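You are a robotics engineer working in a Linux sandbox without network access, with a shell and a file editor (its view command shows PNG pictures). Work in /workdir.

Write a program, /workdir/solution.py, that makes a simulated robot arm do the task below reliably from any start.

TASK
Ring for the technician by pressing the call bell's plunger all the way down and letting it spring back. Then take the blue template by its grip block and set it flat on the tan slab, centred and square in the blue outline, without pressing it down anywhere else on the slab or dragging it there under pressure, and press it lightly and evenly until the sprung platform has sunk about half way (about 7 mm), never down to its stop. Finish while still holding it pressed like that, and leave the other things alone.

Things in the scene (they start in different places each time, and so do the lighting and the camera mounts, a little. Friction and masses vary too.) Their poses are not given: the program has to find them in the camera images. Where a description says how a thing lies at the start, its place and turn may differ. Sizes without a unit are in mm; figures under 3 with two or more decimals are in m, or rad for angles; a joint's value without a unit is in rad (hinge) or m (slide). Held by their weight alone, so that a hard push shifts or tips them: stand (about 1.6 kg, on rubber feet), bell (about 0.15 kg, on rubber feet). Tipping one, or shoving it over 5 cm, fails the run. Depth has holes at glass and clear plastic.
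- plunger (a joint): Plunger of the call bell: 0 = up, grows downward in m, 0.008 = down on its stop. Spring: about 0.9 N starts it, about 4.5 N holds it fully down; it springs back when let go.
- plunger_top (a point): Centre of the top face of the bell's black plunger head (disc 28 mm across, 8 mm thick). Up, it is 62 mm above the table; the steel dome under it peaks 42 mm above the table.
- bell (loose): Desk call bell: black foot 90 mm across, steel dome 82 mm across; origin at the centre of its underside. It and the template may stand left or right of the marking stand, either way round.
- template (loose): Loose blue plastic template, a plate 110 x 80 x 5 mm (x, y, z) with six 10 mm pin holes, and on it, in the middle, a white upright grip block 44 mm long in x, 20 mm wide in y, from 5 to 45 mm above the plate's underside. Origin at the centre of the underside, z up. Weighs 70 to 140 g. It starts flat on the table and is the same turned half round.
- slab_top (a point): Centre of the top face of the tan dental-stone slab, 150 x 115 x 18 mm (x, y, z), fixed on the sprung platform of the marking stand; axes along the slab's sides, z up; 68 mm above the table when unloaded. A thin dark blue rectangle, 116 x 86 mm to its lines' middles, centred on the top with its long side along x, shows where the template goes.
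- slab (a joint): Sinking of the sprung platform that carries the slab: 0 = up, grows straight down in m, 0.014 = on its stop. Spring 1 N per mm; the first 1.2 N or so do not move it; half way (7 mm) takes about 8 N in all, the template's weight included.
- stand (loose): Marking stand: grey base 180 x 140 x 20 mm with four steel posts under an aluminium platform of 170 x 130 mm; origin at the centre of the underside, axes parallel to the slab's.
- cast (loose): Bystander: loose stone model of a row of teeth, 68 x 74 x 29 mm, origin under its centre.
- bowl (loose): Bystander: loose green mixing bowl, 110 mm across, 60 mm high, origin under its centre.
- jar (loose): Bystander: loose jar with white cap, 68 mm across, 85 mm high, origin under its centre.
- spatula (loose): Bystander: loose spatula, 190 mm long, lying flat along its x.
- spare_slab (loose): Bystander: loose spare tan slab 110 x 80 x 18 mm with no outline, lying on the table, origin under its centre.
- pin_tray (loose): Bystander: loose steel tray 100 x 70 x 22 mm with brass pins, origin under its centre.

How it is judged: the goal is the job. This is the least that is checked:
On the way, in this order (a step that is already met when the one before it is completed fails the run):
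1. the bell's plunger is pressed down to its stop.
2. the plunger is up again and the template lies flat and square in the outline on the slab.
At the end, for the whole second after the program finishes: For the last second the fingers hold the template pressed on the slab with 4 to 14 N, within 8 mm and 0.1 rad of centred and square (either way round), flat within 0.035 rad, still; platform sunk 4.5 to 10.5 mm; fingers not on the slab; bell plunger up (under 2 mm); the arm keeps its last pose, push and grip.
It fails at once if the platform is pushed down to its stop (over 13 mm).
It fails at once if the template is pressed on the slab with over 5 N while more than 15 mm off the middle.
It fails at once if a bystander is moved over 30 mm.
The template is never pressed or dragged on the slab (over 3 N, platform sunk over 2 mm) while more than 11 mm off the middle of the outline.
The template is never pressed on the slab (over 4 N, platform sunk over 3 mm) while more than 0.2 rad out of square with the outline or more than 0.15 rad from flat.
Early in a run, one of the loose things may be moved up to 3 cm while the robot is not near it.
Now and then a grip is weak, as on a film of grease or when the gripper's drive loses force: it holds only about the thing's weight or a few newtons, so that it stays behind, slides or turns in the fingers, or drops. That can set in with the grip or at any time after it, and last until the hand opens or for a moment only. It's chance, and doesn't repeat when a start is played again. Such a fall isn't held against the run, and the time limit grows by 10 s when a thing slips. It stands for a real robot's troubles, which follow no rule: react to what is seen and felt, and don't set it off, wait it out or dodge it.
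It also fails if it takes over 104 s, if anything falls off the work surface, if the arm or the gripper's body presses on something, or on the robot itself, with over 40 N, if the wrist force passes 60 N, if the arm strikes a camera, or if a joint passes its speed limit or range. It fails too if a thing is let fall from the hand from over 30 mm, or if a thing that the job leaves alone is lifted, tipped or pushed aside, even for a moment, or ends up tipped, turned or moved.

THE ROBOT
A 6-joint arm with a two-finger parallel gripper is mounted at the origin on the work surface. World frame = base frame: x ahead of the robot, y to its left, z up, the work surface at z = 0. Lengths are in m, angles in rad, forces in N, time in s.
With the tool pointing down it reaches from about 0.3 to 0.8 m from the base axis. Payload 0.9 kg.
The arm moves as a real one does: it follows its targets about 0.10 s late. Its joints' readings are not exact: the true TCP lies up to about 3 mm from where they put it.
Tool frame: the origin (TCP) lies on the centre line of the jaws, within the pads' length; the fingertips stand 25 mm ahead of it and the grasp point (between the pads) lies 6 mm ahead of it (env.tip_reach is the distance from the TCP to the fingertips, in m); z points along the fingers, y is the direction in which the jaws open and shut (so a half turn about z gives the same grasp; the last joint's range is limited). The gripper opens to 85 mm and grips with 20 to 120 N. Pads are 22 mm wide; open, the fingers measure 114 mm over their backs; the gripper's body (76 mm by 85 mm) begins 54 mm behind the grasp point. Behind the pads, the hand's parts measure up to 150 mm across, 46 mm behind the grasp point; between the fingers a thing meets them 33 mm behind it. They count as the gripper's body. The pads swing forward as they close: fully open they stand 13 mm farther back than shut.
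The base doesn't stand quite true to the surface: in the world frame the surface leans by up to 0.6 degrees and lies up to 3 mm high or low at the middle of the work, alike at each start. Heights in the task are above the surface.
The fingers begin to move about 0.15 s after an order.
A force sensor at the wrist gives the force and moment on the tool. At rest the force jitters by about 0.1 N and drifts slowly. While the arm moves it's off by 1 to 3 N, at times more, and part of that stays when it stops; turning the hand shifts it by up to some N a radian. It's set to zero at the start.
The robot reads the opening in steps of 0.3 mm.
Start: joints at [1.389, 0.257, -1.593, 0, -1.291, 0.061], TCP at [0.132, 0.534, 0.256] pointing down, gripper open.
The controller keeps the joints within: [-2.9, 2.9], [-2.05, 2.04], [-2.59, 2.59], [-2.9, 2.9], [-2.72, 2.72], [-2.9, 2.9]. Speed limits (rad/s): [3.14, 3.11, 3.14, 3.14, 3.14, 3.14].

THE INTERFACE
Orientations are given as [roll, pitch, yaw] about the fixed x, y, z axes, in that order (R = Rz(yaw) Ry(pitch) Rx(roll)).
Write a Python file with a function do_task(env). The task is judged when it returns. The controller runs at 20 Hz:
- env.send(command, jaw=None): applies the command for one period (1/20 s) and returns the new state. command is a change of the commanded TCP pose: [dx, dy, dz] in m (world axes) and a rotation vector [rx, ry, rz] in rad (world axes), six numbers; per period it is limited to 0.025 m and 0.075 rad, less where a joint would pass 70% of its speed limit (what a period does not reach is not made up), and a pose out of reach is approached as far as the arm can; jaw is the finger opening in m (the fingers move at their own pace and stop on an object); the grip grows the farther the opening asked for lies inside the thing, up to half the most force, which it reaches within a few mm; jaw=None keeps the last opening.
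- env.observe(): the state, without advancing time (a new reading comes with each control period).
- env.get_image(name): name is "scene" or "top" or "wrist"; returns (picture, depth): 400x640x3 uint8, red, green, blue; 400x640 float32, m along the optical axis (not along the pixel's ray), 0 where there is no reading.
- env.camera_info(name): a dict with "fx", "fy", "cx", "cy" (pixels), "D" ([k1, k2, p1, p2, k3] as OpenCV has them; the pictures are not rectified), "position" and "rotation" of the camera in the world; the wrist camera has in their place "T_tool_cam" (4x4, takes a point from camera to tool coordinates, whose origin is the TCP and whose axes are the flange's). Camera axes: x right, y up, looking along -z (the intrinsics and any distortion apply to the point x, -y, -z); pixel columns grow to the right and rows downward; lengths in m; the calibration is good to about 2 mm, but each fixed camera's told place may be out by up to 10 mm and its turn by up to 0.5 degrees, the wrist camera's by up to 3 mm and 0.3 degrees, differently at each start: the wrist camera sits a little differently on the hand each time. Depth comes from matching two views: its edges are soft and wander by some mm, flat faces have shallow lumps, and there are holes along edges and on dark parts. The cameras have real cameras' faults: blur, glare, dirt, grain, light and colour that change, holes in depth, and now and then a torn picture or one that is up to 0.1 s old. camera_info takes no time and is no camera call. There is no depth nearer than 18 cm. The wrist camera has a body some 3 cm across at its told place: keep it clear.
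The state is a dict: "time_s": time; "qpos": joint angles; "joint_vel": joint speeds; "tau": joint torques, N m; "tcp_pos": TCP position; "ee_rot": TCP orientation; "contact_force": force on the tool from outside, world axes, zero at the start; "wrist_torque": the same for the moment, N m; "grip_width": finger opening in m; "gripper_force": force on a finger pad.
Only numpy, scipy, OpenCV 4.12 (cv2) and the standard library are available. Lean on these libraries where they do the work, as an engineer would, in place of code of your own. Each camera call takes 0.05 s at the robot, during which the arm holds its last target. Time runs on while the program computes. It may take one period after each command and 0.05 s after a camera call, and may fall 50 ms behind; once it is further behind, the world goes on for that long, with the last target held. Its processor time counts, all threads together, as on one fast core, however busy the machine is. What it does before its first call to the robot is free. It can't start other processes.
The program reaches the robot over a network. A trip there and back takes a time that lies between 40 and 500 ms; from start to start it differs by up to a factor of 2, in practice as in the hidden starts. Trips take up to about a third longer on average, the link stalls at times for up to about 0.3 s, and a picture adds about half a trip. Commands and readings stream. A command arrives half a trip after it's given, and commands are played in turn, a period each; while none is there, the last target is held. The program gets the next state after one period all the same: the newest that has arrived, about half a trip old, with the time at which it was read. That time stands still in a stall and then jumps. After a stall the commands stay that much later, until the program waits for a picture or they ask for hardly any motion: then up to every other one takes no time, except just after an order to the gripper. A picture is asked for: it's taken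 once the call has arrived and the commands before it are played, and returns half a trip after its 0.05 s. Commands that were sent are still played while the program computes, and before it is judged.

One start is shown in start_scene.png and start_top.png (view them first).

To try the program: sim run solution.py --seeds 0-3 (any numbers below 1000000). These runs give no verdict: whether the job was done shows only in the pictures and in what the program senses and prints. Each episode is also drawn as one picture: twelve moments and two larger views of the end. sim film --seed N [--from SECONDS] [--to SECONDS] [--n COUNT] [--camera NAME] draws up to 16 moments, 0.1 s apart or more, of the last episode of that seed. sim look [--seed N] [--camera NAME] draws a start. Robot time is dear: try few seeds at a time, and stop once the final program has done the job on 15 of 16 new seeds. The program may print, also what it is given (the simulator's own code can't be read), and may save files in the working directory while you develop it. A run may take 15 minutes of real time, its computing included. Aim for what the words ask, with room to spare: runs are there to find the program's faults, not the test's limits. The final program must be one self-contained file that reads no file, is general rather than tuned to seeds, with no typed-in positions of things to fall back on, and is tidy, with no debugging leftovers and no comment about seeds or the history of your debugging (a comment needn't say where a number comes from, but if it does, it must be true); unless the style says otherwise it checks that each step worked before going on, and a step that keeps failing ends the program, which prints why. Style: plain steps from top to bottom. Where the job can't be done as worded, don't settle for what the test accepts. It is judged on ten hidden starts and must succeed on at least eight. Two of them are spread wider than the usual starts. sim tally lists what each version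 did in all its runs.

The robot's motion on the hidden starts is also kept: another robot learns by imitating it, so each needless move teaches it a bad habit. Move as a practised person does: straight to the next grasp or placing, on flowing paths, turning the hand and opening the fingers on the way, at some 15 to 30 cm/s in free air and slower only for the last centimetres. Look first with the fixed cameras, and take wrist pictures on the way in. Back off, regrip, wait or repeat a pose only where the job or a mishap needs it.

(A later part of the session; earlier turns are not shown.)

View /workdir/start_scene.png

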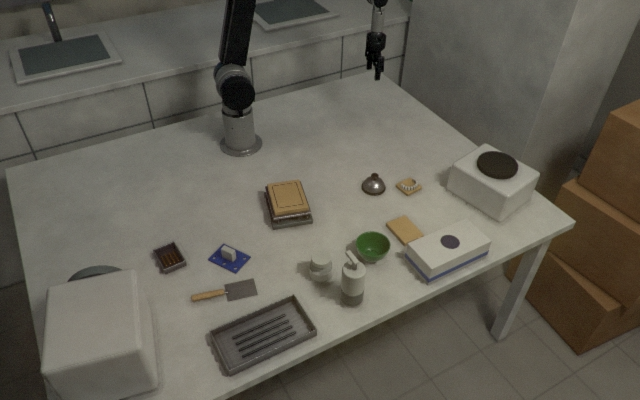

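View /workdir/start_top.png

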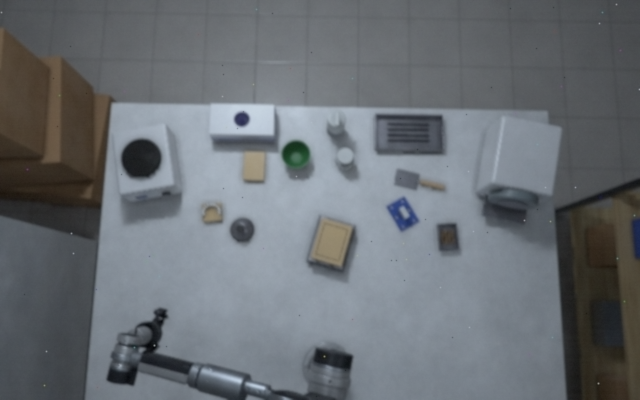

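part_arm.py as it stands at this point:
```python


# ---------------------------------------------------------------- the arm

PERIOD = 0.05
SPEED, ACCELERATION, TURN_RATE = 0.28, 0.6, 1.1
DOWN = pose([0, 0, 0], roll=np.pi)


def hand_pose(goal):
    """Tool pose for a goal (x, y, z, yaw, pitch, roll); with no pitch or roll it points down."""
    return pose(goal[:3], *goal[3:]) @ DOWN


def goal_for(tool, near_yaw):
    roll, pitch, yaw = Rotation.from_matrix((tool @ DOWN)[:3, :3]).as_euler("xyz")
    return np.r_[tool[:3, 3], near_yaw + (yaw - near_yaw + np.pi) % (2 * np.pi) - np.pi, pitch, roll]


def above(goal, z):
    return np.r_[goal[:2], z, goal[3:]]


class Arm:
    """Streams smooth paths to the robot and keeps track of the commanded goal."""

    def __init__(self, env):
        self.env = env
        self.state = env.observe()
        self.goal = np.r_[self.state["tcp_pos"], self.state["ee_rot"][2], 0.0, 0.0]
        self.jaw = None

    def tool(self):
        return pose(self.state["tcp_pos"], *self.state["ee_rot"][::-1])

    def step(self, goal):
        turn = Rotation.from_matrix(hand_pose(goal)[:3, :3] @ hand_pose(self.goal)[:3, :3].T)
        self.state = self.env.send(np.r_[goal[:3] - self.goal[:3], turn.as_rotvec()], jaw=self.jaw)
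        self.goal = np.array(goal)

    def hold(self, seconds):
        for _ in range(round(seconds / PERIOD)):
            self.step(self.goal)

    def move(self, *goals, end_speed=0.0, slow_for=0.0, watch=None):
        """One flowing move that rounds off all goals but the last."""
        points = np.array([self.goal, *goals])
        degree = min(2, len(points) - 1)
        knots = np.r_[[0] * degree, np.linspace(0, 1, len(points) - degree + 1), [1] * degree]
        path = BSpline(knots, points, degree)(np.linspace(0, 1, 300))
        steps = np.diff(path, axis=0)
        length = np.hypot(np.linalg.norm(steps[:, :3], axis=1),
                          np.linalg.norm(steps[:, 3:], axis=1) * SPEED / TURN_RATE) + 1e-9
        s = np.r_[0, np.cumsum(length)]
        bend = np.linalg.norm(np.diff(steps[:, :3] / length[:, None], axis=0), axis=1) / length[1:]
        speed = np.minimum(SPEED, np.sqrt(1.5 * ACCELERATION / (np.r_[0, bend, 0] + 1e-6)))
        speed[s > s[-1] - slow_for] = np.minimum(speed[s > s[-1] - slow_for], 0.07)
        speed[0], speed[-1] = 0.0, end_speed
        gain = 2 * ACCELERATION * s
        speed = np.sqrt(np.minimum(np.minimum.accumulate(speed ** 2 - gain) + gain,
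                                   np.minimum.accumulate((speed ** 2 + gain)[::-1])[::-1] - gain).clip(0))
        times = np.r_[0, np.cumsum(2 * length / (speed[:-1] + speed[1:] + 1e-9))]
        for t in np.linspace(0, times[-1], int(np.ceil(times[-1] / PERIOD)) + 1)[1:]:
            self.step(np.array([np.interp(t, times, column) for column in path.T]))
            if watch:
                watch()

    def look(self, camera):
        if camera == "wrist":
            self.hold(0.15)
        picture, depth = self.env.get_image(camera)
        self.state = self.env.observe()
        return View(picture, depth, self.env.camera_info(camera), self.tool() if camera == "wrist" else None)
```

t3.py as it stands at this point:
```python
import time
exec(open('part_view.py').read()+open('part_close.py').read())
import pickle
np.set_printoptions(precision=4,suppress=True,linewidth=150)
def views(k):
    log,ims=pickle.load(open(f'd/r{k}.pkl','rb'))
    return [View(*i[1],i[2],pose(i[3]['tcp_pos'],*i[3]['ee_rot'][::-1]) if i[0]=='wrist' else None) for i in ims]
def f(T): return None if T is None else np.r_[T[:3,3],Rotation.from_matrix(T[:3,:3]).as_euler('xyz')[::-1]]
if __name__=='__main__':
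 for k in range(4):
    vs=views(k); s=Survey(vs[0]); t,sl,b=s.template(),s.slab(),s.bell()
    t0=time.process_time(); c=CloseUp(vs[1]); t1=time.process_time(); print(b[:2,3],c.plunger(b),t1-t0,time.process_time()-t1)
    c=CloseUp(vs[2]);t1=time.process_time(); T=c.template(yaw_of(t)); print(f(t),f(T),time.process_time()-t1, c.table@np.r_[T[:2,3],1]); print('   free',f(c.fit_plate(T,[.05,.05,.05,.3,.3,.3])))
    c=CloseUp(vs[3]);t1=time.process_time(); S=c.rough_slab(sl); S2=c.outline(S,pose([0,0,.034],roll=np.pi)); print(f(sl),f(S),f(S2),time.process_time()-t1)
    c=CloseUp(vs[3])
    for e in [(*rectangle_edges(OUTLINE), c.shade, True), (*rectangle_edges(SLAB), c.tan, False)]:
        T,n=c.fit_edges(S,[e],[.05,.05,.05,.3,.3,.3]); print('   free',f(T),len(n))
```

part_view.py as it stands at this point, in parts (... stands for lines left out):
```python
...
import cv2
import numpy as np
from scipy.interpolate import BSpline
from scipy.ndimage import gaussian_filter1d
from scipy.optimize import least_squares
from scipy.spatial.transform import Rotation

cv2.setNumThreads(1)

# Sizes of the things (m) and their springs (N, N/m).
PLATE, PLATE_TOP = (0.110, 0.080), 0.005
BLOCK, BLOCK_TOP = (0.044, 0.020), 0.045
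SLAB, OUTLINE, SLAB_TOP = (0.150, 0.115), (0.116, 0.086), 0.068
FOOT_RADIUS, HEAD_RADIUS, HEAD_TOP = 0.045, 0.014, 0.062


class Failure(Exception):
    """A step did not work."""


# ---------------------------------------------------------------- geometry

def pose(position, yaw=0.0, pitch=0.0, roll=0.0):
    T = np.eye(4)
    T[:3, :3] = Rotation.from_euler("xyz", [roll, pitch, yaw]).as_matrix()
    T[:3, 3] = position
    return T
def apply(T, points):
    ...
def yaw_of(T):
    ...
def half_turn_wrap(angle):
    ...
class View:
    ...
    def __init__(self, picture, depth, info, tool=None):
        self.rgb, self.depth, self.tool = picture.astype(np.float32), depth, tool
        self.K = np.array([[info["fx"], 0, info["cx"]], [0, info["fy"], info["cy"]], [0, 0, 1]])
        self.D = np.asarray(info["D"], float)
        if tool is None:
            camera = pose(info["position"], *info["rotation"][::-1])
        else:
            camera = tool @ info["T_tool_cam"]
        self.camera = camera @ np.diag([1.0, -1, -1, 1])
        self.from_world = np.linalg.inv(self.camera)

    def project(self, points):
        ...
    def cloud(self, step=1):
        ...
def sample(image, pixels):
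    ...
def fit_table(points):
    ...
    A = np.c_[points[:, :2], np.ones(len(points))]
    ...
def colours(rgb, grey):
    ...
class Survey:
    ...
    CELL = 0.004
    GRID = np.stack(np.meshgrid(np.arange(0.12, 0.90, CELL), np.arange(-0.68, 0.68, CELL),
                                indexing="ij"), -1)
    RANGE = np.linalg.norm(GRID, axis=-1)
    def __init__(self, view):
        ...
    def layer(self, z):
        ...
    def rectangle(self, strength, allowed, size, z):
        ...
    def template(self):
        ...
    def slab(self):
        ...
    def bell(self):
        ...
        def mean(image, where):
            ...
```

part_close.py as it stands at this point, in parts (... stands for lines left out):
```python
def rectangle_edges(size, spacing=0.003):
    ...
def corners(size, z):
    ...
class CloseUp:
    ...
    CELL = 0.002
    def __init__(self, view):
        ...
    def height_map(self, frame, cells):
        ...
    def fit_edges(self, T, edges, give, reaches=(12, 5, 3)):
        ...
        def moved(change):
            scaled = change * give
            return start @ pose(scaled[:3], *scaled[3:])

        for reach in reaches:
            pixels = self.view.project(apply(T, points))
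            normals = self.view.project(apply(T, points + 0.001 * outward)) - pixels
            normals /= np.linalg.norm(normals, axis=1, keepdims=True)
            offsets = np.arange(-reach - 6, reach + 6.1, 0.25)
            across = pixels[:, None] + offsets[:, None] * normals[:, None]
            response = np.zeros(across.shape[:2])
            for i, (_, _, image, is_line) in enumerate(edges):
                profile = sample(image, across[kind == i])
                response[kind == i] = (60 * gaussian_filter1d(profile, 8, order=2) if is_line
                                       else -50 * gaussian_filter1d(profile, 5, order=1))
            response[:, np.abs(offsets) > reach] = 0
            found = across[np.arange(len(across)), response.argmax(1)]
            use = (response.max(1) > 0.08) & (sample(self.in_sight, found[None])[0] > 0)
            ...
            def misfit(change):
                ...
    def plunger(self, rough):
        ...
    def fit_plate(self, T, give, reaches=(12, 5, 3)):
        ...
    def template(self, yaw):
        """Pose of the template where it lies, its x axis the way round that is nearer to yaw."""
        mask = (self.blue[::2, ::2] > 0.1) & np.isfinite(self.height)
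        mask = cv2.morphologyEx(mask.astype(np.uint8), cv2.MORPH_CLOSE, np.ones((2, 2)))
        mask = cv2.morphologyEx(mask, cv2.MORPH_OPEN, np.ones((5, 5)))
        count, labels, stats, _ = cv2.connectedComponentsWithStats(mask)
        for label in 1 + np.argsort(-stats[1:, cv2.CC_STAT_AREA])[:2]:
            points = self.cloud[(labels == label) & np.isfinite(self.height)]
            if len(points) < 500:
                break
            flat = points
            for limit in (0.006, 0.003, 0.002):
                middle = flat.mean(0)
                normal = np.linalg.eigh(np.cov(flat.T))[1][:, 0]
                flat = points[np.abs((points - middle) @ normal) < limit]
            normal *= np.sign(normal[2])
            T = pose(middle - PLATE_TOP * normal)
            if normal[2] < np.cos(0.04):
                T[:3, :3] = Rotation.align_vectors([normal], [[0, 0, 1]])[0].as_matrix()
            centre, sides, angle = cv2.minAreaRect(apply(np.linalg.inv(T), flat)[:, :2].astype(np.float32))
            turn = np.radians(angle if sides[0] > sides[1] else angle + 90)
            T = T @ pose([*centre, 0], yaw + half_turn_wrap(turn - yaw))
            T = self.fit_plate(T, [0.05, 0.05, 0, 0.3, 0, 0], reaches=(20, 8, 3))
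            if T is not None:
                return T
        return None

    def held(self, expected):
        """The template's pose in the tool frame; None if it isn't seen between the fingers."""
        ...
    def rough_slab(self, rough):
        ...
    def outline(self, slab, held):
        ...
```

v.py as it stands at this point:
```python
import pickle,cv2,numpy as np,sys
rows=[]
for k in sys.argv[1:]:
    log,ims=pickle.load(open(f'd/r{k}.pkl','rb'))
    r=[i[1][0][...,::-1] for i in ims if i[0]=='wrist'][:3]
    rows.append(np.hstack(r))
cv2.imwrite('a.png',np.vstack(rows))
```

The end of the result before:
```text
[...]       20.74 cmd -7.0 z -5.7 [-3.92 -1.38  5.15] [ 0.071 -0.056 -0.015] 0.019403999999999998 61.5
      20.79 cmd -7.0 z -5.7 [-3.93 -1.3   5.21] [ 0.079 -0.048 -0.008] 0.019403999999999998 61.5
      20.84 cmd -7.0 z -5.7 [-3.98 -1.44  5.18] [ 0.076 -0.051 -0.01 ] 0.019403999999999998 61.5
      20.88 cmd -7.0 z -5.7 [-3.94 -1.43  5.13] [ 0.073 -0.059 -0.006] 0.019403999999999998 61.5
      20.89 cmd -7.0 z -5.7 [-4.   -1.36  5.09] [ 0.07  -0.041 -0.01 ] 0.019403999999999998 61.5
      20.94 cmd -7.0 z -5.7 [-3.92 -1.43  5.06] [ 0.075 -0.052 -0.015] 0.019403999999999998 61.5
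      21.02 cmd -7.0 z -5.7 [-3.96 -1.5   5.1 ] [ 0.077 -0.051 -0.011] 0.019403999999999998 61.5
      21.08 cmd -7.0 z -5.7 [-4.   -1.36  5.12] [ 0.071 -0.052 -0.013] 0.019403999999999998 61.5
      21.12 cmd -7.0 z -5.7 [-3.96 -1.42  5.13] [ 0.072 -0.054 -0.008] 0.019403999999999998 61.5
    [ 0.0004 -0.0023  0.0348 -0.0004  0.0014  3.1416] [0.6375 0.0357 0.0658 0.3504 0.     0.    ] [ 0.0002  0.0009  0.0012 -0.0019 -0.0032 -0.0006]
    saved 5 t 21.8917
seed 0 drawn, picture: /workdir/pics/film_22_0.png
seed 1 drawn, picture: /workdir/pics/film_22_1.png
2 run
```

```bash
cd /workdir; cat > part_arm.py <<'E'


# ---------------------------------------------------------------- the arm

def hand_pose(goal):
    """Tool pose for a goal (x, y, z, yaw, pitch, roll); with no pitch or roll it points down."""
    return pose(goal[:3], *goal[3:]) @ DOWN


def goal_for(tool, near_yaw):
    roll, pitch, yaw = Rotation.from_matrix((tool @ DOWN)[:3, :3]).as_euler("xyz")
    return np.r_[tool[:3, 3], near_yaw + (yaw - near_yaw + np.pi) % (2 * np.pi) - np.pi, pitch, roll]


def at_height(goal, z):
    return np.r_[goal[:2], z, goal[3:]]


def viewpoint(thing, yaw, z):
    """A goal on the way in to a thing, from which the wrist camera sees it past the fingers."""
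    return np.r_[thing[:2, 3] - 0.02 * np.array([np.cos(yaw), np.sin(yaw)]), z, yaw, 0, 0]


def grip_yaws(thing):
    """The ways round in which the last joint can line the hand up with a thing."""
    bearing = np.arctan2(thing[1, 3], thing[0, 3])
    return [yaw for yaw in yaw_of(thing) + np.pi * np.arange(-1, 2) if abs(yaw - bearing) < 2.3]


def nearest_yaw(thing, yaw):
    return min(grip_yaws(thing), key=lambda option: abs(option - yaw))


class Arm:
    """Streams smooth paths to the robot; keeps the commanded goal and what has been felt."""

    def __init__(self, env):
        self.env, self.jaw = env, None
        self.state = env.observe()
        self.goal = np.r_[self.state["tcp_pos"], self.state["ee_rot"][2], 0.0, 0.0]
        self.pace = np.zeros(6)
        self.felt = []

    def tool(self):
        return pose(self.state["tcp_pos"], *self.state["ee_rot"][::-1])

    def step(self, goal):
        turn = Rotation.from_matrix(hand_pose(goal)[:3, :3] @ hand_pose(self.goal)[:3, :3].T)
        before = self.state["time_s"]
        self.state = self.env.send(np.r_[goal[:3] - self.goal[:3], turn.as_rotvec()], jaw=self.jaw)
        self.goal, self.pace = goal, goal - self.goal
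        if self.state["time_s"] > before:
            self.felt.append((self.state["tcp_pos"][2], self.state["contact_force"][2]))

    def wait(self, until, seconds):
        """Holds still until the condition is met; returns whether it was."""
        for _ in range(round(seconds / PERIOD)):
            if until():
                return True
            self.step(self.goal)
        return until()

    def brake(self):
        for share in (0.75, 0.67, 0.5):
            self.step(self.goal + share * self.pace)

    def move(self, *goals, end_speed=0.0, slow_for=0.0, end_jaw=None, stop=lambda: False):
        """One flowing move that rounds off all goals but the last; False if stop() cut it short."""
        points = np.array([self.goal, *goals])
        degree = min(2, len(points) - 1)
        knots = np.r_[[0] * degree, np.linspace(0, 1, len(points) - degree + 1), [1] * degree]
        path = BSpline(knots, points, degree)(np.linspace(0, 1, 300))
        steps = np.diff(path, axis=0)
        length = np.hypot(np.linalg.norm(steps[:, :3], axis=1),
                          np.linalg.norm(steps[:, 3:], axis=1) * SPEED / TURN_RATE) + 1e-9
        along = np.r_[0, np.cumsum(length)]
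        bend = np.linalg.norm(np.diff(steps[:, :3] / length[:, None], axis=0), axis=1) / length[1:]
        limit = np.minimum(SPEED, np.sqrt(1.5 * ACCELERATION / (np.r_[0, bend, 0] + 1e-6)))
        limit = np.where(along > along[-1] - slow_for, np.minimum(limit, SLOW_SPEED), limit)
        limit[0], limit[-1] = 0.0, end_speed
        gain = 2 * ACCELERATION * along
        speeding_up = np.minimum.accumulate(limit ** 2 - gain) + gain
        slowing_down = np.minimum.accumulate((limit ** 2 + gain)[::-1])[::-1] - gain
        speed = np.sqrt(np.minimum(speeding_up, slowing_down).clip(0))
        times = np.r_[0, np.cumsum(2 * length / (speed[:-1] + speed[1:] + 1e-9))]
        for t in np.linspace(0, times[-1], int(np.ceil(times[-1] / PERIOD)) + 1)[1:]:
            if end_jaw is not None and t > times[-1] - FINGER_DELAY:
                self.jaw = end_jaw
            self.step(np.array([np.interp(t, times, column) for column in path.T]))
            if stop():
                return False
        return True

    def creep(self, z):
        """One period's slow step up or down towards a height."""
        change = np.clip(z - self.goal[2], -CREEP_SPEED * PERIOD, CREEP_SPEED * PERIOD)
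        self.step(at_height(self.goal, self.goal[2] + change))

    def survey(self, camera):
        return Survey(View(*self.env.get_image(camera), self.env.camera_info(camera)))

    def close_up(self, settle=0.2):
        """A wrist picture, taken once the arm has caught up; also starts a new record of forces."""
        self.wait(lambda: False, settle)
        picture, depth = self.env.get_image("wrist")
        self.state = self.env.observe()
        self.wait(lambda: np.linalg.norm(self.state["tcp_pos"] - self.goal[:3]) < 0.004, 0.5)
        self.felt = [(self.state["tcp_pos"][2], self.state["contact_force"][2])]
        return CloseUp(View(picture, depth, self.env.camera_info("wrist"), self.tool()))

    def free_force(self, contact):
        """The sensor's upward force in free air, as it read on the way down to a contact height."""
        z, force = np.array(self.felt).T
        at_rest = np.median(force[:4])
        near = force[(z > contact + 0.002) & (z < contact + 0.015)]
        return at_rest + np.clip(np.median(near) - at_rest, -2.0, 1.5) if len(near) > 2 else at_rest

    def is_empty(self):
        return self.state["grip_width"] < JAW_GRIP + 0.001

    def is_firm(self):
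        return not self.is_empty() and self.state["gripper_force"] > FIRM_GRIP
E
python3 - <<'E'
s=open('part_view.py').read()
a=s.index('# Sizes of'); b=s.index('# ---------------------------------------------------------------- geometry')
s=s[:a]+'''# The things (m, N, N/m).
PLATE, PLATE_TOP, BLOCK_WIDTH, BLOCK_TOP = (0.110, 0.080), 0.005, 0.020, 0.045
SLAB, OUTLINE, SLAB_TOP = (0.150, 0.115), (0.116, 0.086), 0.068
SLAB_RATE, SLAB_PRELOAD, SINK = 1000.0, 1.2, 0.007
FOOT_RADIUS, HEAD_RADIUS, HEAD_TOP = 0.045, 0.014, 0.062
BELL_TRAVEL, BELL_RATE, BELL_DOWN = 0.008, 450.0, 4.5

# The motion (s, m, rad, N).
PERIOD, FINGER_DELAY = 0.05, 0.15
SPEED, SLOW_SPEED, CREEP_SPEED, ACCELERATION, TURN_RATE = 0.28, 0.07, 0.018, 0.6, 1.1
LOOK_HEIGHT, CARRY_HEIGHT = 0.155, 0.165
JAW_OPEN, JAW_GRIP, FIRM_GRIP = 0.044, 0.017, 15.0
TIP_GAP = 0.0015    # between the fingertips and the plate
ARM_GIVE = 0.0015   # how far the arm stays behind its target in a light press
DOWN = np.diag([1.0, -1, -1, 1])
TRIES = 4


class Failure(Exception):
    """A step keeps failing."""


'''+s[b:]
s=s.replace("camera @ np.diag([1.0, -1, -1, 1])","camera @ DOWN")
open('part_view.py','w').write(s)
s=open('part_close.py').read()
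s=s.replace('''            if T is not None:
                return T
        return None
''','''            if T is not None:
                local = np.abs(apply(np.linalg.inv(T), self.cloud) - [0, 0, BLOCK_TOP])
                if (local < [0.02, BLOCK_WIDTH / 2, 0.005]).all(-1).sum() > 60:
                    return T
        return None
''').replace('"""Pose of the template where it lies, its x axis the way round that is nearer to yaw."""','"""Pose of the template lying block up, its x axis the way round that is nearer to yaw."""')
open('part_close.py','w').write(s)
E
cat > part_task.py <<'E'


# ---------------------------------------------------------------- the steps

def locate(arm, *finders):
    """Rough poses of things, from the top camera or else the scene camera."""
    found = [None] * len(finders)
    for camera in ("top", "scene", "top"):
        survey = arm.survey(camera)
        found = [find(survey) if T is None else T for find, T in zip(finders, found)]
        missing = [find.__name__ for find, T in zip(finders, found) if T is None]
        if not missing:
            return found
    raise Failure("the fixed cameras do not show the " + " or the ".join(missing))


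def travel(arm, goal, *, lift=0.0, stop=lambda: False):
    """To a goal above the things: straight up first if asked, and wide of the robot's base."""
    start, way = arm.goal, []
    if lift:
        way = [at_height(start, start[2] + lift), at_height(start, max(goal[2], start[2] + 1.5 * lift))]
    middle = (at_height(start, max(start[2], goal[2])) + goal) / 2
    distance = np.hypot(*middle[:2])
    if distance < 0.38:
        way.append(np.r_[middle[:2] * (0.76 - distance) / distance, middle[2:]])
    return arm.move(*way, goal, stop=stop)


def press_plunger(arm, head):
    """Pushes the plunger to its stop with the shut fingertips; returns the TCP's height there."""
    contact = head[2] + arm.env.tip_reach
    goal = np.r_[head[:2], contact + 0.004, arm.goal[3:]]
    arm.move(at_height(goal, contact + 0.04), goal, end_speed=CREEP_SPEED, slow_for=0.015)
    for _ in range(round(5 / PERIOD)):
        z, force = arm.felt[-1]
        force -= arm.free_force(contact)
        if force > BELL_DOWN + 2.5:
            return z if abs(contact - BELL_TRAVEL - z) < 0.006 else None
        # Readings come late, so the target leads them by no more than the travel that is left.
        left = np.clip((BELL_DOWN - force) / BELL_RATE, 0, BELL_TRAVEL)
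        target = min(z - left - ARM_GIVE, contact - 0.005, arm.goal[2])
        arm.creep(max(target, contact - 2 * BELL_TRAVEL))
    return None


def ring(arm, bell, yaw, onward):
    """Rings the bell and goes on to the next goal; returns the camera's error in height."""
    lift = 0.0
    for _ in range(TRIES):
        arm.jaw = 0.0
        travel(arm, viewpoint(bell, yaw, LOOK_HEIGHT), lift=lift)
        head = arm.close_up().plunger(bell)
        if head is None:
            bell, = locate(arm, Survey.bell)
            lift = 0.0
            continue
        bell, lift = pose(np.r_[head[:2], 0]), 0.03
        bottom = press_plunger(arm, head)
        if bottom is None:
            continue
        free, pressed = arm.free_force(bottom + BELL_TRAVEL), len(arm.felt)

        def open_when_clear():
            if arm.goal[2] > bottom + 0.03:
                arm.jaw = JAW_OPEN

        travel(arm, onward, lift=lift, stop=open_when_clear)
        rising = [force - free for z, force in arm.felt[pressed:] if 0.0005 < z - bottom < 0.004]
        print('DBG rising', np.array([((z-bottom)*1e3, force - free) for z, force in arm.felt[pressed:] if 0.0003 < z - bottom < 0.012]).round(1).tolist(), 'peak %.1f' % (max(f for z, f in arm.felt[:pressed+15]) - free))
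        if len(rising) < 2 or max(rising) > 0.5:
            return head[2] - (bottom + BELL_TRAVEL - arm.env.tip_reach)
        lift = 0.0
    raise Failure("the bell's plunger was not felt to reach its stop and spring back")


def find_template(arm):
    """The template's pose, from the wrist camera; looks for it anew if it isn't below the hand."""
    for _ in range(TRIES):
        template = arm.close_up().template(arm.goal[3])
        if template is not None:
            if template[2, 2] < np.cos(0.75):
                raise Failure("the template leans too steeply to be taken by its block")
            turn = nearest_yaw(template, arm.goal[3]) - yaw_of(template)
            return template @ pose([0, 0, 0], np.pi * round(turn / np.pi))
        rough, = locate(arm, Survey.template)
        travel(arm, viewpoint(rough, nearest_yaw(rough, arm.goal[3]), CARRY_HEIGHT + 0.02))
    raise Failure("the template is not to be seen with its block up")


def grasp(arm, template, grip, approach):
    """Shuts the fingers on the block; returns the template's pose in the tool frame, or None."""
    goals = [goal_for(template @ pose([0, 0, up]) @ grip, arm.goal[3]) for up in (*approach, 0)]
    arm.move(*goals, slow_for=0.015, end_jaw=JAW_GRIP)
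    for _ in range(2):
        if arm.wait(arm.is_firm, 1.6):
            return np.linalg.inv(arm.tool()) @ template
        release(arm)
        arm.jaw = JAW_GRIP
    release(arm)
    return None


def release(arm):
    arm.jaw = JAW_OPEN
    arm.wait(lambda: arm.state["grip_width"] > BLOCK_WIDTH + 0.008, 1.5)


def has_slipped(arm, before, after, limit):
    """Whether the grip is weak, or the template has slid or turned between the pads."""
    change = np.linalg.inv(before) @ after
    print('DBG slip', fmt(change), arm.state['gripper_force'], arm.state['grip_width'])
    return not arm.is_firm() or np.hypot(change[0, 3], change[2, 3]) > limit or abs(change[0, 2]) > 0.03


def find_slab(arm, rough, held):
    """The slab's pose and the template's in the hand (None if it is gone), from one picture."""
    for _ in range(TRIES):
        picture = arm.close_up()
        seen = None if arm.is_empty() else picture.held(held)
        if seen is None and (arm.is_empty() or not arm.is_firm()):
            return rough, None
        better = picture.rough_slab(rough)
        if better is None:
            rough, = locate(arm, Survey.slab)
        else:
            rough, slab = better, None if seen is None else picture.outline(better, seen)
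            if slab is not None:
                return slab, seen
        rough = pose(rough[:3, 3], nearest_yaw(rough, arm.goal[3]))
        arm.move(viewpoint(rough, yaw_of(rough), CARRY_HEIGHT + 0.01))
    raise Failure("the wrist camera does not show the held template and the outline")


def set_down(arm, slab, held, end_speed):
    """Lowers the template to just over the outline; returns the TCP's height for its first touch."""
    goal = goal_for(slab @ np.linalg.inv(held), arm.goal[3])
    goal[4:] = np.clip(goal[4], -0.35, 0.35) if abs(goal[4]) > 0.012 else 0.0, 0.0
    plate = apply(hand_pose(goal) @ held, corners(PLATE, 0))
    goal[:3] += slab[:3, 3] - np.r_[plate[:, :2].mean(0), plate[:, 2].min()]
    contact, free = goal[2], arm.felt[0][1]
    over = at_height(goal, contact + 0.55 * (arm.goal[2] - contact))
    if not arm.move(over, at_height(goal, contact + 0.003), end_speed=end_speed, slow_for=0.015,
                    stop=lambda: arm.is_empty() or arm.felt[-1][1] - free > 3.5):
        return None
    return contact


def press_slab(arm, contact):
    """Presses until the spring's force says the platform is half way down; returns the free-air force."""
    for _ in range(round(6 / PERIOD)):
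        free = arm.free_force(contact)
        z, force = np.array(arm.felt[-5:]).T
        left = SINK - np.maximum(force - free - SLAB_PRELOAD, 0) / SLAB_RATE
        # Readings come late, so the target leads them by no more than the travel that is left.
        target = np.median((z - left)[-3:]) - ARM_GIVE
        if left[-1] == SINK:
            target = min(target, contact - 0.003)
        if arm.is_empty() or (np.ptp(z) < 0.0003 and abs(left[-1]) < 0.0012):
            break
        if abs(target - arm.goal[2]) < 0.0003:
            target = arm.goal[2]
        arm.creep(max(target, contact - SINK - 0.0065))
    return free


def place(arm, slab, held, slipped, grip):
    """Sets the template in the outline and presses it; False if it was lost from the hand."""
    for _ in range(TRIES):
        contact = set_down(arm, slab, held, 0.0 if slipped else CREEP_SPEED)
        if contact is None:
            arm.move(at_height(arm.goal, arm.state["tcp_pos"][2] + 0.02))
        elif slipped:
            arm.move(at_height(arm.goal, contact))
            release(arm)
            lying = arm.close_up(settle=0).held(held)
            if lying is None:
                return False
            lying = arm.tool() @ lying
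            held = grasp(arm, pose(np.r_[lying[:2, 3], slab[2, 3]], yaw_of(lying)), grip, ())
            if held is None:
                return False
            arm.move(at_height(arm.goal, arm.goal[2] + 0.012))
        else:
            free = press_slab(arm, contact)
            rest = arm.felt[0][1]
            picture = arm.close_up(settle=0)
            seen = None if arm.is_empty() else picture.held(held)
            if seen is None:
                return False
            slipped = has_slipped(arm, held, seen, 0.0013)
            template, held = picture.view.tool @ seen, seen
            sunk = picture.outline(pose(np.r_[slab[:2, 3], template[2, 3]], yaw_of(slab)), seen)
            if sunk is not None:
                slab = pose(np.r_[sunk[:2, 3], slab[2, 3]], yaw_of(sunk))
            error = np.linalg.inv(slab) @ template
            force = arm.felt[-1][1] - free
            print('DBG final', fmt(error), sunk is not None, 'F %.1f free %.2f rest %.2f' % (force, free, rest), 'geo %.1f' % ((contact - arm.felt[-1][0]) * 1e3))
            if (not slipped and np.hypot(*error[:2, 3]) < 0.004 and abs(yaw_of(error)) < 0.04
                    and error[2, 2] > np.cos(0.025) and abs(force - SLAB_PRELOAD - SLAB_RATE * SINK) < 1.7):
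                print(f"Holding the template {1000 * np.hypot(*error[:2, 3]):.1f} mm off centre with {force:.1f} N.")
                return True
            arm.move(at_height(arm.goal, arm.goal[2] + (SINK + 0.005 if slipped else SINK + 0.012)))
            if slipped:
                continue
        seen = None if arm.is_empty() else arm.close_up().held(held)
        if seen is None:
            return False
        slipped, held = has_slipped(arm, held, seen, 0.003), seen
    raise Failure("the template does not stay centred, flat and pressed half way")


def run(arm):
    bell, template, slab = locate(arm, Survey.bell, Survey.template, Survey.slab)

    # Take the ways round that turn the hand least, and spread the turn over the way there.
    start = arm.goal[3]
    yaw = min(grip_yaws(template), key=lambda a: 0.5 * abs(a - start) + abs(nearest_yaw(slab, a) - a))
    first, second = (np.linalg.norm(bell[:2, 3] - point) for point in (arm.goal[:2], template[:2, 3]))
    bell_yaw = start + (yaw - start) * first / (first + second)

    height_error = ring(arm, bell, bell_yaw, viewpoint(template, yaw, LOOK_HEIGHT))
    print('DBG height_error %.1f' % (height_error * 1e3))
    grip = pose([0, 0, PLATE_TOP + TIP_GAP + arm.env.tip_reach - height_error]) @ DOWN

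    for _ in range(TRIES):
        template = find_template(arm)
        print('DBG template', fmt(template), arm.state['time_s'])
        held = grasp(arm, template, grip, (0.075, 0.04))
        print('DBG grasp', np.array([f for z, f in arm.felt[-8:]]).round(1), arm.state['gripper_force'])
        if held is not None:
            slab = pose(slab[:3, 3], nearest_yaw(slab, arm.goal[3]))
            over_slab = viewpoint(slab, yaw_of(slab), max(CARRY_HEIGHT, arm.goal[2] + 0.04))
            lift = min(0.05, 0.5 * (over_slab[2] - arm.goal[2]))
            if travel(arm, over_slab, lift=lift, stop=arm.is_empty):
                slab, seen = find_slab(arm, slab, held)
                if seen is not None and place(arm, slab, seen, has_slipped(arm, held, seen, 0.003), grip):
                    return

        # The template is not in the hand: look for it below where it was last felt.
        below = pose(arm.state["tcp_pos"])
        print('DBG lost', arm.state['time_s'], below[:3, 3])
        arm.jaw = JAW_OPEN
        arm.brake()
        travel(arm, viewpoint(below, arm.goal[3], CARRY_HEIGHT + 0.02),
               lift=0.03 if arm.goal[2] < LOOK_HEIGHT - 0.02 else 0.0)
    raise Failure("the template keeps slipping from the fingers")


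def do_task(env):
    try:
        run(Arm(env))
    except Failure as failure:
        print(f"Stopped: {failure}.")
E
cat >> log.py <<'E'
def fmt(T): return None if T is None else np.r_[(T[:3,3]*1e3).round(1),Rotation.from_matrix(T[:3,:3]).as_euler('xyz')[::-1].round(3)].tolist()
E
cat > build.sh <<'E'
cat part_view.py part_close.py part_arm.py part_task.py > body.py
cat body.py log.py > dev.py
grep -v "print('DBG" body.py | grep -v "rest = arm.felt\[0\]\[1\]$" > solution.py
E
sh build.sh; sim run dev.py --seeds 2-5
```

```text
seed 2: ran (31.07 s, 0.23 s of it while the program computed)
  peaks (forces smoothed over 0.04 s; joint_speed as a share of its limit): {'wrist_N': 16.25, 'joint_speed': 0.23}
  printed:
    DBG rising [[1.6, 2.9], [8.0, 0.1]] peak 16.4
    DBG height_error 0.5
    DBG template [617.7, 299.7, 4.0, 1.188, 0.0, 0.0] 11.25
    DBG grasp [-0.5 -0.2  0.2  0.1 -0.3 -0.2 -0.3  4.6] 61.240822076797485
    DBG slip [-1.0, 0.2, -0.9, -0.002, -0.005, -0.0] 60.30697703361511 0.019403999999999998
    DBG slip [0.5, -0.4, 3.9, 0.001, -0.001, 0.0] 61.265902519226074 0.019403999999999998
    DBG final [0.8, 0.6, -3.8, 0.003, -0.007, 0.0] True F 8.3 free -1.28 rest -1.24 geo 8.1
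    DBG slip [0.1, -0.1, -1.3, -0.006, -0.005, -0.0] 60.75493812561035 0.019403999999999998
    DBG slip [0.2, -0.2, 2.8, 0.002, -0.0, 0.0] 61.76920294761658 0.019403999999999998
    DBG final [0.4, 0.1, -5.2, 0.003, -0.007, 0.001] True F 8.5 free -1.09 rest -1.08 geo 8.3
    DBG slip [0.5, 2.1, 2.2, -0.001, -0.015, -0.0] 60.74079751968384 0.019403999999999998
    Stopped: the template does not stay centred, flat and pressed half way.
    saved 8 t 29.575
seed 3: ran (28.72 s, 0.17 s of it while the program computed)
  peaks (forces smoothed over 0.04 s; joint_speed as a share of its limit): {'wrist_N': 12.46, 'joint_speed': 0.25}
  printed:
    DBG rising [[0.4, 3.0], [3.0, 1.3], [7.6, 0.2]] peak 12.1
    DBG height_error 0.8
    DBG template [372.7, 349.7, 5.2, 0.02, 0.0, 0.0] 10.7667
    DBG grasp [-0.9 -0.5  0.1 -0.3 -0.1 -0.2 -0.5  4.5] 59.72654163837433
    DBG slip [-0.1, 0.6, -0.3, 0.0, 0.003, -0.0] 59.30525064468384 0.019403999999999998
    DBG slip [3.2, -0.5, 4.1, -0.001, -0.003, -0.0] 60.1555609703064 0.019403999999999998
    DBG final [4.1, 0.9, -3.3, 0.001, -0.002, -0.0] True F 8.4 free -1.58 rest -1.38 geo 7.5
    DBG slip [0.2, 1.1, 1.7, -0.004, -0.002, -0.0] 60.668392181396484 0.019403999999999998
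    DBG slip [-0.5, -1.2, -2.1, 0.001, 0.002, -0.0] 61.55001997947693 0.019403999999999998
    DBG final [0.3, -1.8, -6.9, 0.0, -0.005, 0.0] True F 8.7 free -1.41 rest -1.62 geo 5.2
    DBG slip [0.1, 2.7, 3.4, 0.001, -0.003, 0.0] 60.78490376472473 0.019403999999999998
    Stopped: the template does not stay centred, flat and pressed half way.
    saved 7 t 27.2833
seed 4: ran (19.32 s, 0.23 s of it while the program computed)
  peaks (forces smoothed over 0.04 s; joint_speed as a share of its limit): {'wrist_N': 9.96, 'joint_speed': 0.24}
  printed:
    DBG rising [[0.9, 3.9], [2.5, 2.4], [4.4, 1.6], [10.5, -1.3]] peak 10.2
    DBG height_error -2.0
    DBG template [562.1, 335.2, 1.7, 1.195, 0.0, 0.0] 10.4667
    DBG grasp [-0.6 -0.3 -0.2  0.4 -0.1 -0.1 -0.1 19.4] 24.84241783618927
    DBG slip [-1.4, 0.9, -0.6, 0.007, 0.0, 0.0] 60.04510045051575 0.019403999999999998
    DBG slip [-0.1, 0.0, -0.7, -0.001, -0.002, 0.0] 61.06914281845093 0.019403999999999998
    DBG final [0.1, 0.7, -7.4, 0.001, -0.004, 0.001] True F 8.2 free -1.11 rest -0.93 geo 6.7
    Holding the template 0.8 mm off centre with 8.2 N.
    saved 6 t 17.8917
seed 5: ran (48.98 s, 0.46 s of it while the program computed)
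  peaks (forces smoothed over 0.04 s; joint_speed as a share of its limit): {'wrist_N': 21.79, 'joint_speed': 0.36}
  printed:
    DBG rising [[0.8, 3.0], [3.3, 2.4], [5.4, 1.4], [11.6, -0.5]] peak 21.9
    DBG height_error -0.8
    DBG template [525.8, -255.9, 4.0, 1.247, 0.0, 0.0] 9.575
    DBG grasp [ 0.  -0.1 -0.  -0.1 -0.5 -0.7 -0.4  0.7] 60.316675901412964
    DBG slip [-0.9, -0.6, -0.7, -0.003, -0.001, 0.0] 59.886648058891296 0.019403999999999998
    DBG slip [3.5, -0.4, 4.0, -0.0, -0.001, -0.0] 61.01181507110596 0.019403999999999998
    DBG final [3.9, 0.2, -2.6, 0.002, -0.004, 0.0] True F 8.1 free -0.87 rest -0.83 geo 6.6
    DBG slip [-1.0, -0.2, -1.7, -0.002, -0.0, -0.0] 60.46210185322707 0.019403999999999998
    DBG slip [2.9, -0.4, 3.4, 0.003, 0.002, 0.0] 61.4367349979193 0.019403999999999998
    DBG final [3.7, 0.7, -2.8, 0.003, -0.003, 0.001] True F 8.3 free -1.06 rest -1.14 geo 6.4
    DBG lost 27.4417 [0.5857 0.0229 0.0997]
    DBG template [586.2, 31.6, 71.7, -0.179, 0.0, 0.0] 29.4667
    DBG grasp [-0.3  0.1  0.5  0.2 -0.4 -0.6 -0.4 -0.8] 60.90706944465637
    DBG slip [-1.2, -0.1, -1.0, -0.002, -0.002, -0.0] 60.79169154167175 0.019403999999999998
    DBG slip [2.8, -0.2, 2.5, 0.003, -0.005, 0.0] 61.88709855079651 0.019403999999999998
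    DBG final [3.6, -0.5, -5.3, 0.008, -0.008, 0.0] True F 8.3 free -0.97 rest -1.02 geo 8.0
    DBG slip [-0.0, 0.9, -0.6, 0.0, 0.001, -0.0] 60.770076513290405 0.019403999999999998
    DBG slip [3.2, -0.4, 3.0, 0.004, 0.009, 0.0] 61.70780897140503 0.019403999999999998
    DBG final [3.6, -0.1, -4.4, -0.004, 0.007, 0.001] True F 8.4 free -0.92 rest -1.06 geo 7.5
    DBG slip [0.0, -0.7, -0.7, 0.0, -0.004, 0.0] 60.76600670814514 0.019403999999999998
    Stopped: the template does not stay centred, flat and pressed half way.
    saved 9 t 47.4417
seed 2 drawn, picture: /workdir/pics/film_26_2.png
seed 3 drawn, picture: /workdir/pics/film_26_3.png
seed 4 drawn, picture: /workdir/pics/film_26_4.png
seed 5 drawn, picture: /workdir/pics/film_26_5.png
4 run
```

```bash
cd /workdir; cat > t4.py <<'E'
exec(open('dev.py').read())
def views(k):
    log,ims=pickle.load(open(f'd/r{k}.pkl','rb'))
    return [View(*i[1],i[2],pose(i[3]['tcp_pos'],*i[3]['ee_rot'][::-1]) if i[0]=='wrist' else None) for i in ims]
if __name__=='__main__':
  rows=[]
  for k in (9,7):
    vs=views(k); r=[]
    for v in vs[3:5]:
        r.append(v.rgb[...,::-1].astype('u1'))
    c=CloseUp(v); r.append(cv2.applyColorMap(np.clip((c.blue+.3)/.7*255,0,255).astype('u1'),cv2.COLORMAP_JET))
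    rows.append(np.hstack(r))
  cv2.imwrite('a.png',np.vstack(rows))
  log,ims=pickle.load(open('d/r9.pkl','rb'))
  g=np.array(ims[0][3]['tcp_pos'])
  for i,(c,j,s) in enumerate(log):
    g=g+c[:3]
    if ims[1][4]+18<i<ims[1][4]+62: print(i,'%.2f'%s['time_s'],round(g[2]*1e3,1),round(s['tcp_pos'][2]*1e3,1),s['contact_force'].round(2))
E
python3 t4.py
```

View /workdir/a.png

```text
64 4.67 90.6 118.0 [ 0.61  0.49 -0.89]
65 4.75 89.7 110.3 [ 0.09  0.72 -0.29]
66 4.78 88.8 108.8 [-0.48 -0.04 -0.3 ]
67 4.79 87.9 107.9 [-0.17 -0.19 -0.41]
68 4.84 87.0 105.1 [-0.08  0.51  0.12]
69 4.94 86.1 98.9 [-0.16  0.37 -0.31]
70 4.99 86.1 96.6 [-0.23  0.02 -0.6 ]
71 5.03 86.1 95.4 [ 0.23  0.3  -0.17]
72 5.08 86.1 94.5 [ 0.25  0.39 -0.05]
73 5.10 85.3 94.3 [ 0.35  0.53 -0.01]
74 5.15 85.1 93.5 [0.48 0.33 0.41]
75 5.20 84.3 92.7 [0.23 0.03 0.18]
76 5.23 83.5 92.0 [ 0.35 -0.06  0.15]
77 5.28 82.8 91.1 [ 0.54 -0.21  1.2 ]
78 5.38 82.7 89.4 [ 0.48 -0.07  1.82]
79 5.42 82.3 88.6 [ 0.99 -0.16  2.15]
80 5.46 82.3 87.8 [0.95 0.04 2.18]
81 5.51 81.6 87.1 [ 1.22 -0.15  2.73]
82 5.58 81.6 86.7 [ 1.52 -0.11  2.92]
83 5.62 81.6 86.6 [ 1.47 -0.22  3.  ]
84 5.69 81.6 86.3 [ 1.49 -0.37  3.13]
85 5.73 81.6 85.9 [ 1.83 -0.08  3.48]
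86 5.78 81.6 85.3 [ 1.82 -0.25  4.  ]
87 5.83 81.6 84.6 [ 1.76 -0.28  4.26]
88 5.87 81.6 84.1 [ 1.98 -0.17  4.44]
89 5.92 81.6 83.6 [ 1.19 -0.06 12.92]
90 5.98 82.3 83.5 [ 0.56 -0.6  15.38]
91 6.03 84.5 83.5 [ 0.16 -1.09 15.42]
92 6.09 88.2 83.4 [-0.71 -1.35 19.41]
93 6.14 93.3 83.4 [-1.08 -1.22 21.73]
94 6.20 100.0 83.4 [-1.52 -1.09 21.65]
95 6.25 108.0 83.4 [-1.29 -1.07 21.67]
96 6.28 116.2 83.4 [-1.42 -0.99 21.76]
97 6.33 123.0 83.4 [-1.39 -1.08 21.8 ]
98 6.38 128.3 83.4 [-1.36 -1.15 21.67]
99 6.43 132.1 83.4 [-1.42 -0.94 21.73]
100 6.49 134.5 83.4 [-1.42 -1.07 21.77]
101 6.54 136.6 83.4 [-1.33 -1.04 21.74]
102 6.58 138.4 83.6 [ 2.25  1.22 14.5 ]
103 6.62 140.0 84.4 [2.47 1.5  2.89]
104 6.67 141.5 86.9 [1.86 0.65 2.25]
105 6.70 142.9 89.0 [0.76 0.82 1.33]
106 6.75 144.2 95.2 [ 0.14 -1.17 -0.61]
```

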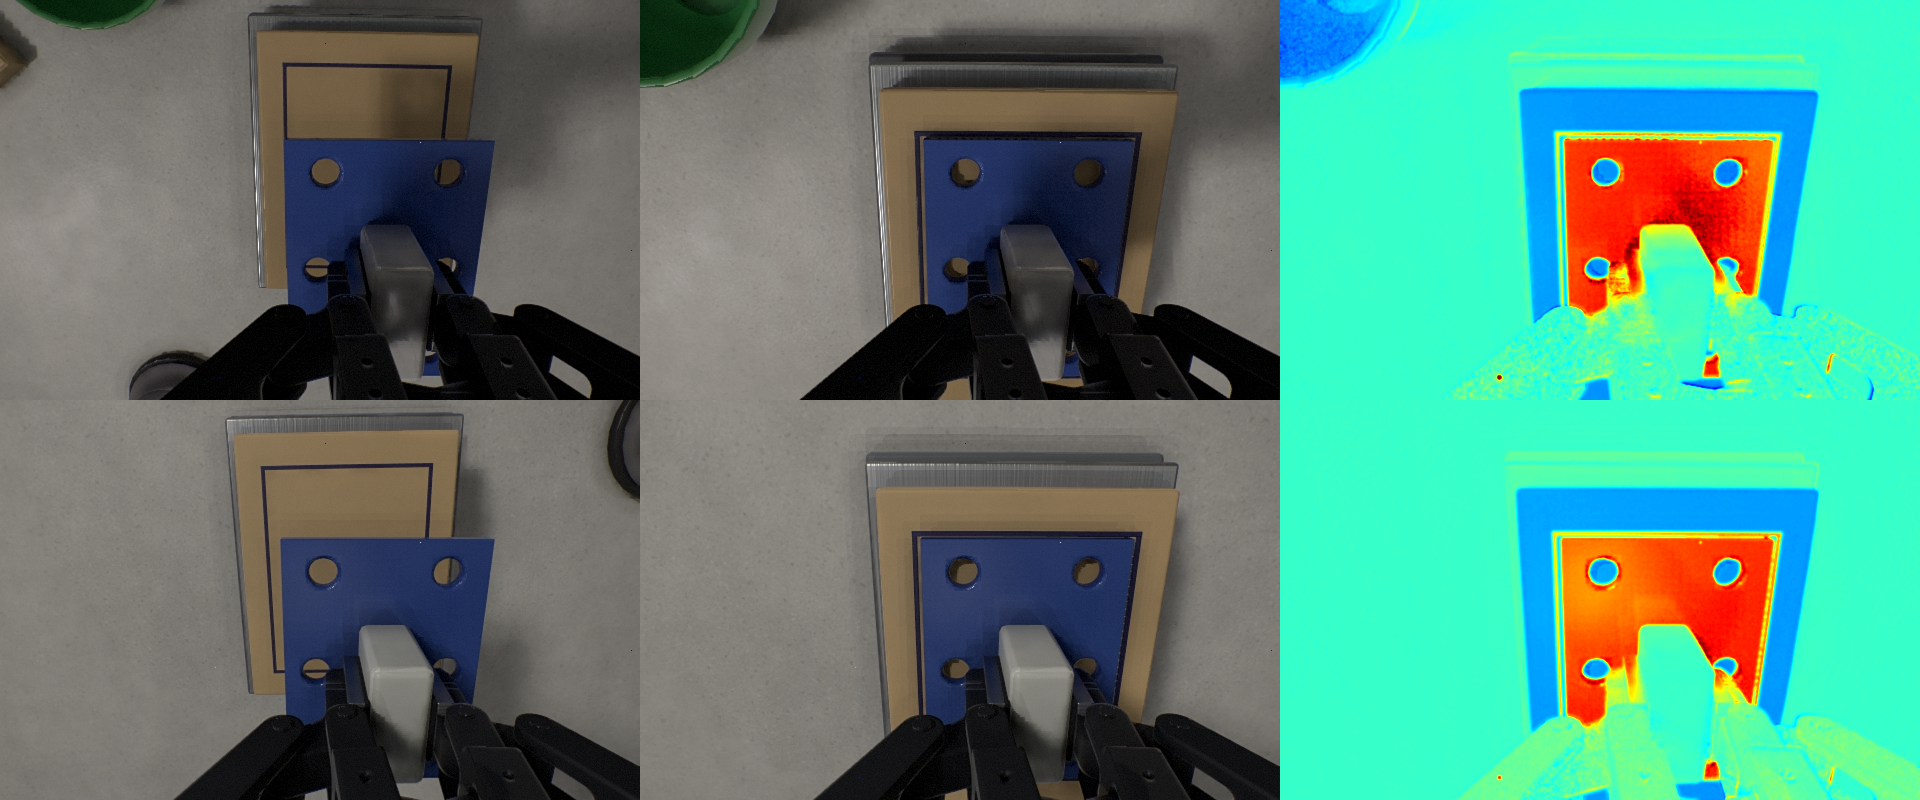

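```bash
cd /workdir; cat > t5.py <<'E'
import pickle,numpy as np,sys
for k in sys.argv[1:]:
  log,ims=pickle.load(open(f'd/r{k}.pkl','rb'))
  i0=next(i for i,(c,j,s) in enumerate(log) if i>ims[2][4] and s['grip_width']<.03)
  print(k,[(round(s['grip_width']*1e3,1),round(float(s['contact_force'][2]),1),round(s['gripper_force'])) for c,j,s in log[i0-1:i0+12]])
E
python3 t5.py 6 7 8 9
python3 - <<'E'
s=open('part_close.py').read()
s=s.replace('''            found = across[np.arange(len(across)), response.argmax(1)]
''','''            # Take the innermost clear peak: the outline lies just outside the placed template.
            clear = response >= 0.45 * response.max(1, keepdims=True)
            peaks = clear & (response >= np.roll(response, -1, axis=1))
            found = across[np.arange(len(across)), peaks.argmax(1)]
''')
open('part_close.py','w').write(s)
s=open('part_task.py').read()
a=s.index('def travel'); b=s.index('def press_plunger')
s=s[:a]+'''def travel(arm, goal, *, lift=0.0, stop=lambda: False):
    """To a goal above the things, wide of the robot's base; rises at least by lift before it bends."""
    start, way = arm.goal, []
    if lift and goal[2] > start[2] + lift:
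        top = at_height(start, goal[2])
        share = min(0.12 / (np.linalg.norm(goal[:2] - start[:2]) + 1e-6), 0.6)
        way = [at_height(start, start[2] + lift), top, top + share * (goal - top)]
    middle = ((way[-1] if way else start) + goal) / 2
    distance = np.hypot(*middle[:2])
    if distance < 0.36:
        way.append(np.r_[middle[:2] * (0.72 - distance) / distance, middle[2:]])
    return arm.move(*way, goal, stop=stop)


'''+s[b:]
s=s.replace('''    for _ in range(round(5 / PERIOD)):
        z, force = arm.felt[-1]''','''    for seconds in np.arange(0, 5, PERIOD):
        z, force = arm.felt[-1]''')
s=s.replace('''        # Readings come late, so the target leads them by no more than the travel that is left.
        left = np.clip((BELL_DOWN - force) / BELL_RATE, 0, BELL_TRAVEL)
        target = min(z - left - ARM_GIVE, contact - 0.005, arm.goal[2])
''','''        # Readings come late, so the target leads them by little more than the travel that is left.
        left = np.clip((BELL_DOWN - force) / BELL_RATE, 0, BELL_TRAVEL)
        target = min(z - left - 0.0007 * (1 + seconds), contact - 0.005)
''').replace("BELL_DOWN + 2.5","BELL_DOWN + 2.2")
s=s.replace("pose(np.r_[head[:2], 0]), 0.03","pose(np.r_[head[:2], 0]), 0.005")
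s=s.replace('''    lift = 0.0
    for _ in range(TRIES):
        arm.jaw = 0.0
        travel(arm, viewpoint(bell, yaw, LOOK_HEIGHT), lift=lift)''','''    for _ in range(TRIES):
        arm.jaw = 0.0
        travel(arm, viewpoint(bell, yaw, LOOK_HEIGHT))''').replace('''            lift = 0.0
            continue
        bell, lift = pose(np.r_[head[:2], 0]), 0.005
''','''            continue
        bell = pose(np.r_[head[:2], 0])
''').replace("travel(arm, onward, lift=lift, stop","travel(arm, onward, stop").replace("        lift = 0.0\n    raise","    raise")
s=s.replace("*, lift=0.0, stop","lift=0.005, stop").replace("if lift and goal[2] > start[2] + lift:","if goal[2] > start[2] + lift + 0.02:")
s=s.replace('''            lift = min(0.05, 0.5 * (over_slab[2] - arm.goal[2]))
            if travel(arm, over_slab, lift=lift,''','''            if travel(arm, over_slab, lift=0.3 * (over_slab[2] - arm.goal[2]),''')
s=s.replace('''CARRY_HEIGHT + 0.02),
               lift=0.03 if arm.goal[2] < LOOK_HEIGHT - 0.02 else 0.0)''','''CARRY_HEIGHT + 0.02))''')
s=s.replace("def has_slipped(arm, before, after, limit)","def has_slipped(arm, before, after)").replace("> limit or","> 0.003 or").replace(", seen, 0.003)",", seen)").replace(", seen, 0.0013)",", seen)")
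open('part_task.py','w').write(s)
E
sh build.sh; cat > t6.py <<'E'
from t4 import *
import sys
for k in sys.argv[1:]:
    vs=[v for v in views(k) if v.tool is not None]; H=pose([0,0,.032])@DOWN
    for v in vs[2:]:
        h=CloseUp(v).held(H); print(k,round(v.tool[2,3],3),None if h is None else fmt(DOWN@h))
E
python3 t6.py 4 5 6 7 8 9
```

```text
6 [(32.0, -0.1, 0), (27.0, -0.1, 0), (19.7, 19.4, 25), (19.4, 8.4, 61), (19.4, 8.2, 61), (19.4, 8.2, 61), (19.4, 8.1, 61), (19.4, 8.1, 61), (19.4, 8.1, 61), (19.4, 8.2, 61), (19.4, 7.5, 61), (19.4, -1.9, 60), (19.4, -2.2, 60)]
7 [(32.0, -0.2, 0), (24.4, -0.5, 0), (19.4, 4.5, 60), (19.4, 9.9, 61), (19.4, 9.7, 61), (19.4, 9.7, 61), (19.4, 9.8, 61), (19.4, 9.6, 61), (19.4, 9.7, 61), (19.4, 9.7, 61), (19.4, 9.7, 61), (19.4, 9.6, 61), (19.4, 6.7, 61)]
8 [(34.4, 0.1, 0), (27.0, -0.3, 0), (25.9, -0.2, 0), (22.1, -0.3, 0), (19.4, 4.6, 61), (19.4, 6.4, 61), (19.4, 6.4, 61), (19.4, 6.4, 61), (19.4, 6.3, 61), (19.4, 6.3, 61), (19.4, 6.5, 61), (19.4, 6.4, 61), (19.4, 6.4, 61)]
9 [(33.2, -0.7, 0), (25.9, -0.4, 0), (19.4, 0.7, 60), (19.4, 7.4, 61), (19.4, 7.4, 61), (19.4, 7.4, 61), (19.4, 7.4, 61), (19.4, 7.6, 61), (19.4, 7.4, 61), (19.4, 7.7, 61), (19.4, 7.4, 61), (19.4, 7.4, 61), (19.4, 7.6, 61)]
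4 0.171 [-1.3, -0.5, -34.9, 0.001, 0.004, -0.0]
4 0.103 [-1.3, -0.5, -35.3, -0.0, 0.002, -0.0]
5 0.171 [0.3, 2.3, -34.8, -0.001, -0.004, -0.0]
5 0.102 [0.4, 2.3, -34.9, 0.001, -0.002, -0.0]
6 0.166 [-2.0, 0.3, -34.5, 0.006, -0.001, 0.0]
6 0.098 [-2.2, 0.3, -35.3, 0.005, -0.003, 0.0]
7 0.166 [-0.3, 0.3, -31.5, -0.0, 0.005, -0.0]
7 0.098 [-0.2, 0.4, -32.3, -0.002, -0.003, -0.0]
7 0.102 [0.1, 0.3, -29.9, -0.001, -0.009, -0.0]
7 0.118 [2.1, 1.4, -26.8, -0.002, -0.005, -0.0]
7 0.096 [1.6, 0.2, -29.0, -0.001, -0.005, -0.0]
7 0.104 [0.9, -0.7, -28.3, -0.001, 0.0, 0.0]
7 0.117 [-1.6, 0.0, -32.1, 0.001, -0.005, -0.0]
8 0.166 [-1.6, -0.1, -32.4, -0.003, -0.004, -0.0]
8 0.098 [-1.8, -0.2, -32.3, -0.0, 0.008, -0.0]
8 0.102 [-1.5, -0.3, -30.4, -0.001, -0.001, -0.0]
8 0.117 [0.1, -0.2, -30.9, -0.006, -0.006, -0.0]
8 0.096 [0.2, -0.4, -28.1, -0.004, -0.006, 0.0]
8 0.102 [-0.1, -0.9, -27.8, -0.004, 0.002, -0.0]
8 0.117 [0.1, -0.2, -30.8, -0.007, -0.001, 0.0]
9 0.166 [-1.1, -0.4, -33.6, -0.003, -0.001, -0.0]
9 0.097 [-1.0, -0.4, -33.8, -0.004, 0.006, -0.0]
9 0.101 [-0.4, 2.5, -29.8, -0.002, -0.005, -0.0]
9 0.116 [-0.0, -0.4, -31.9, -0.002, -0.004, -0.0]
9 0.096 [0.6, -0.7, -28.4, -0.006, 0.012, -0.0]
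9 0.1 None
9 0.186 None
9 0.166 [-1.3, -0.4, -33.8, -0.002, -0.003, -0.0]
9 0.097 [1.6, -0.7, -31.1, 0.0, -0.006, 0.0]
9 0.104 [-0.7, -1.7, -31.5, -0.004, 0.014, -0.0]
9 0.117 [0.6, -0.4, -31.9, -0.002, -0.002, -0.0]
9 0.096 [0.6, -0.8, -28.9, 0.001, 0.007, 0.0]
9 0.102 [0.8, 2.5, -30.5, -0.002, -0.007, -0.0]
9 0.116 [1.2, -0.4, -32.0, 0.0, -0.006, 0.0]
```

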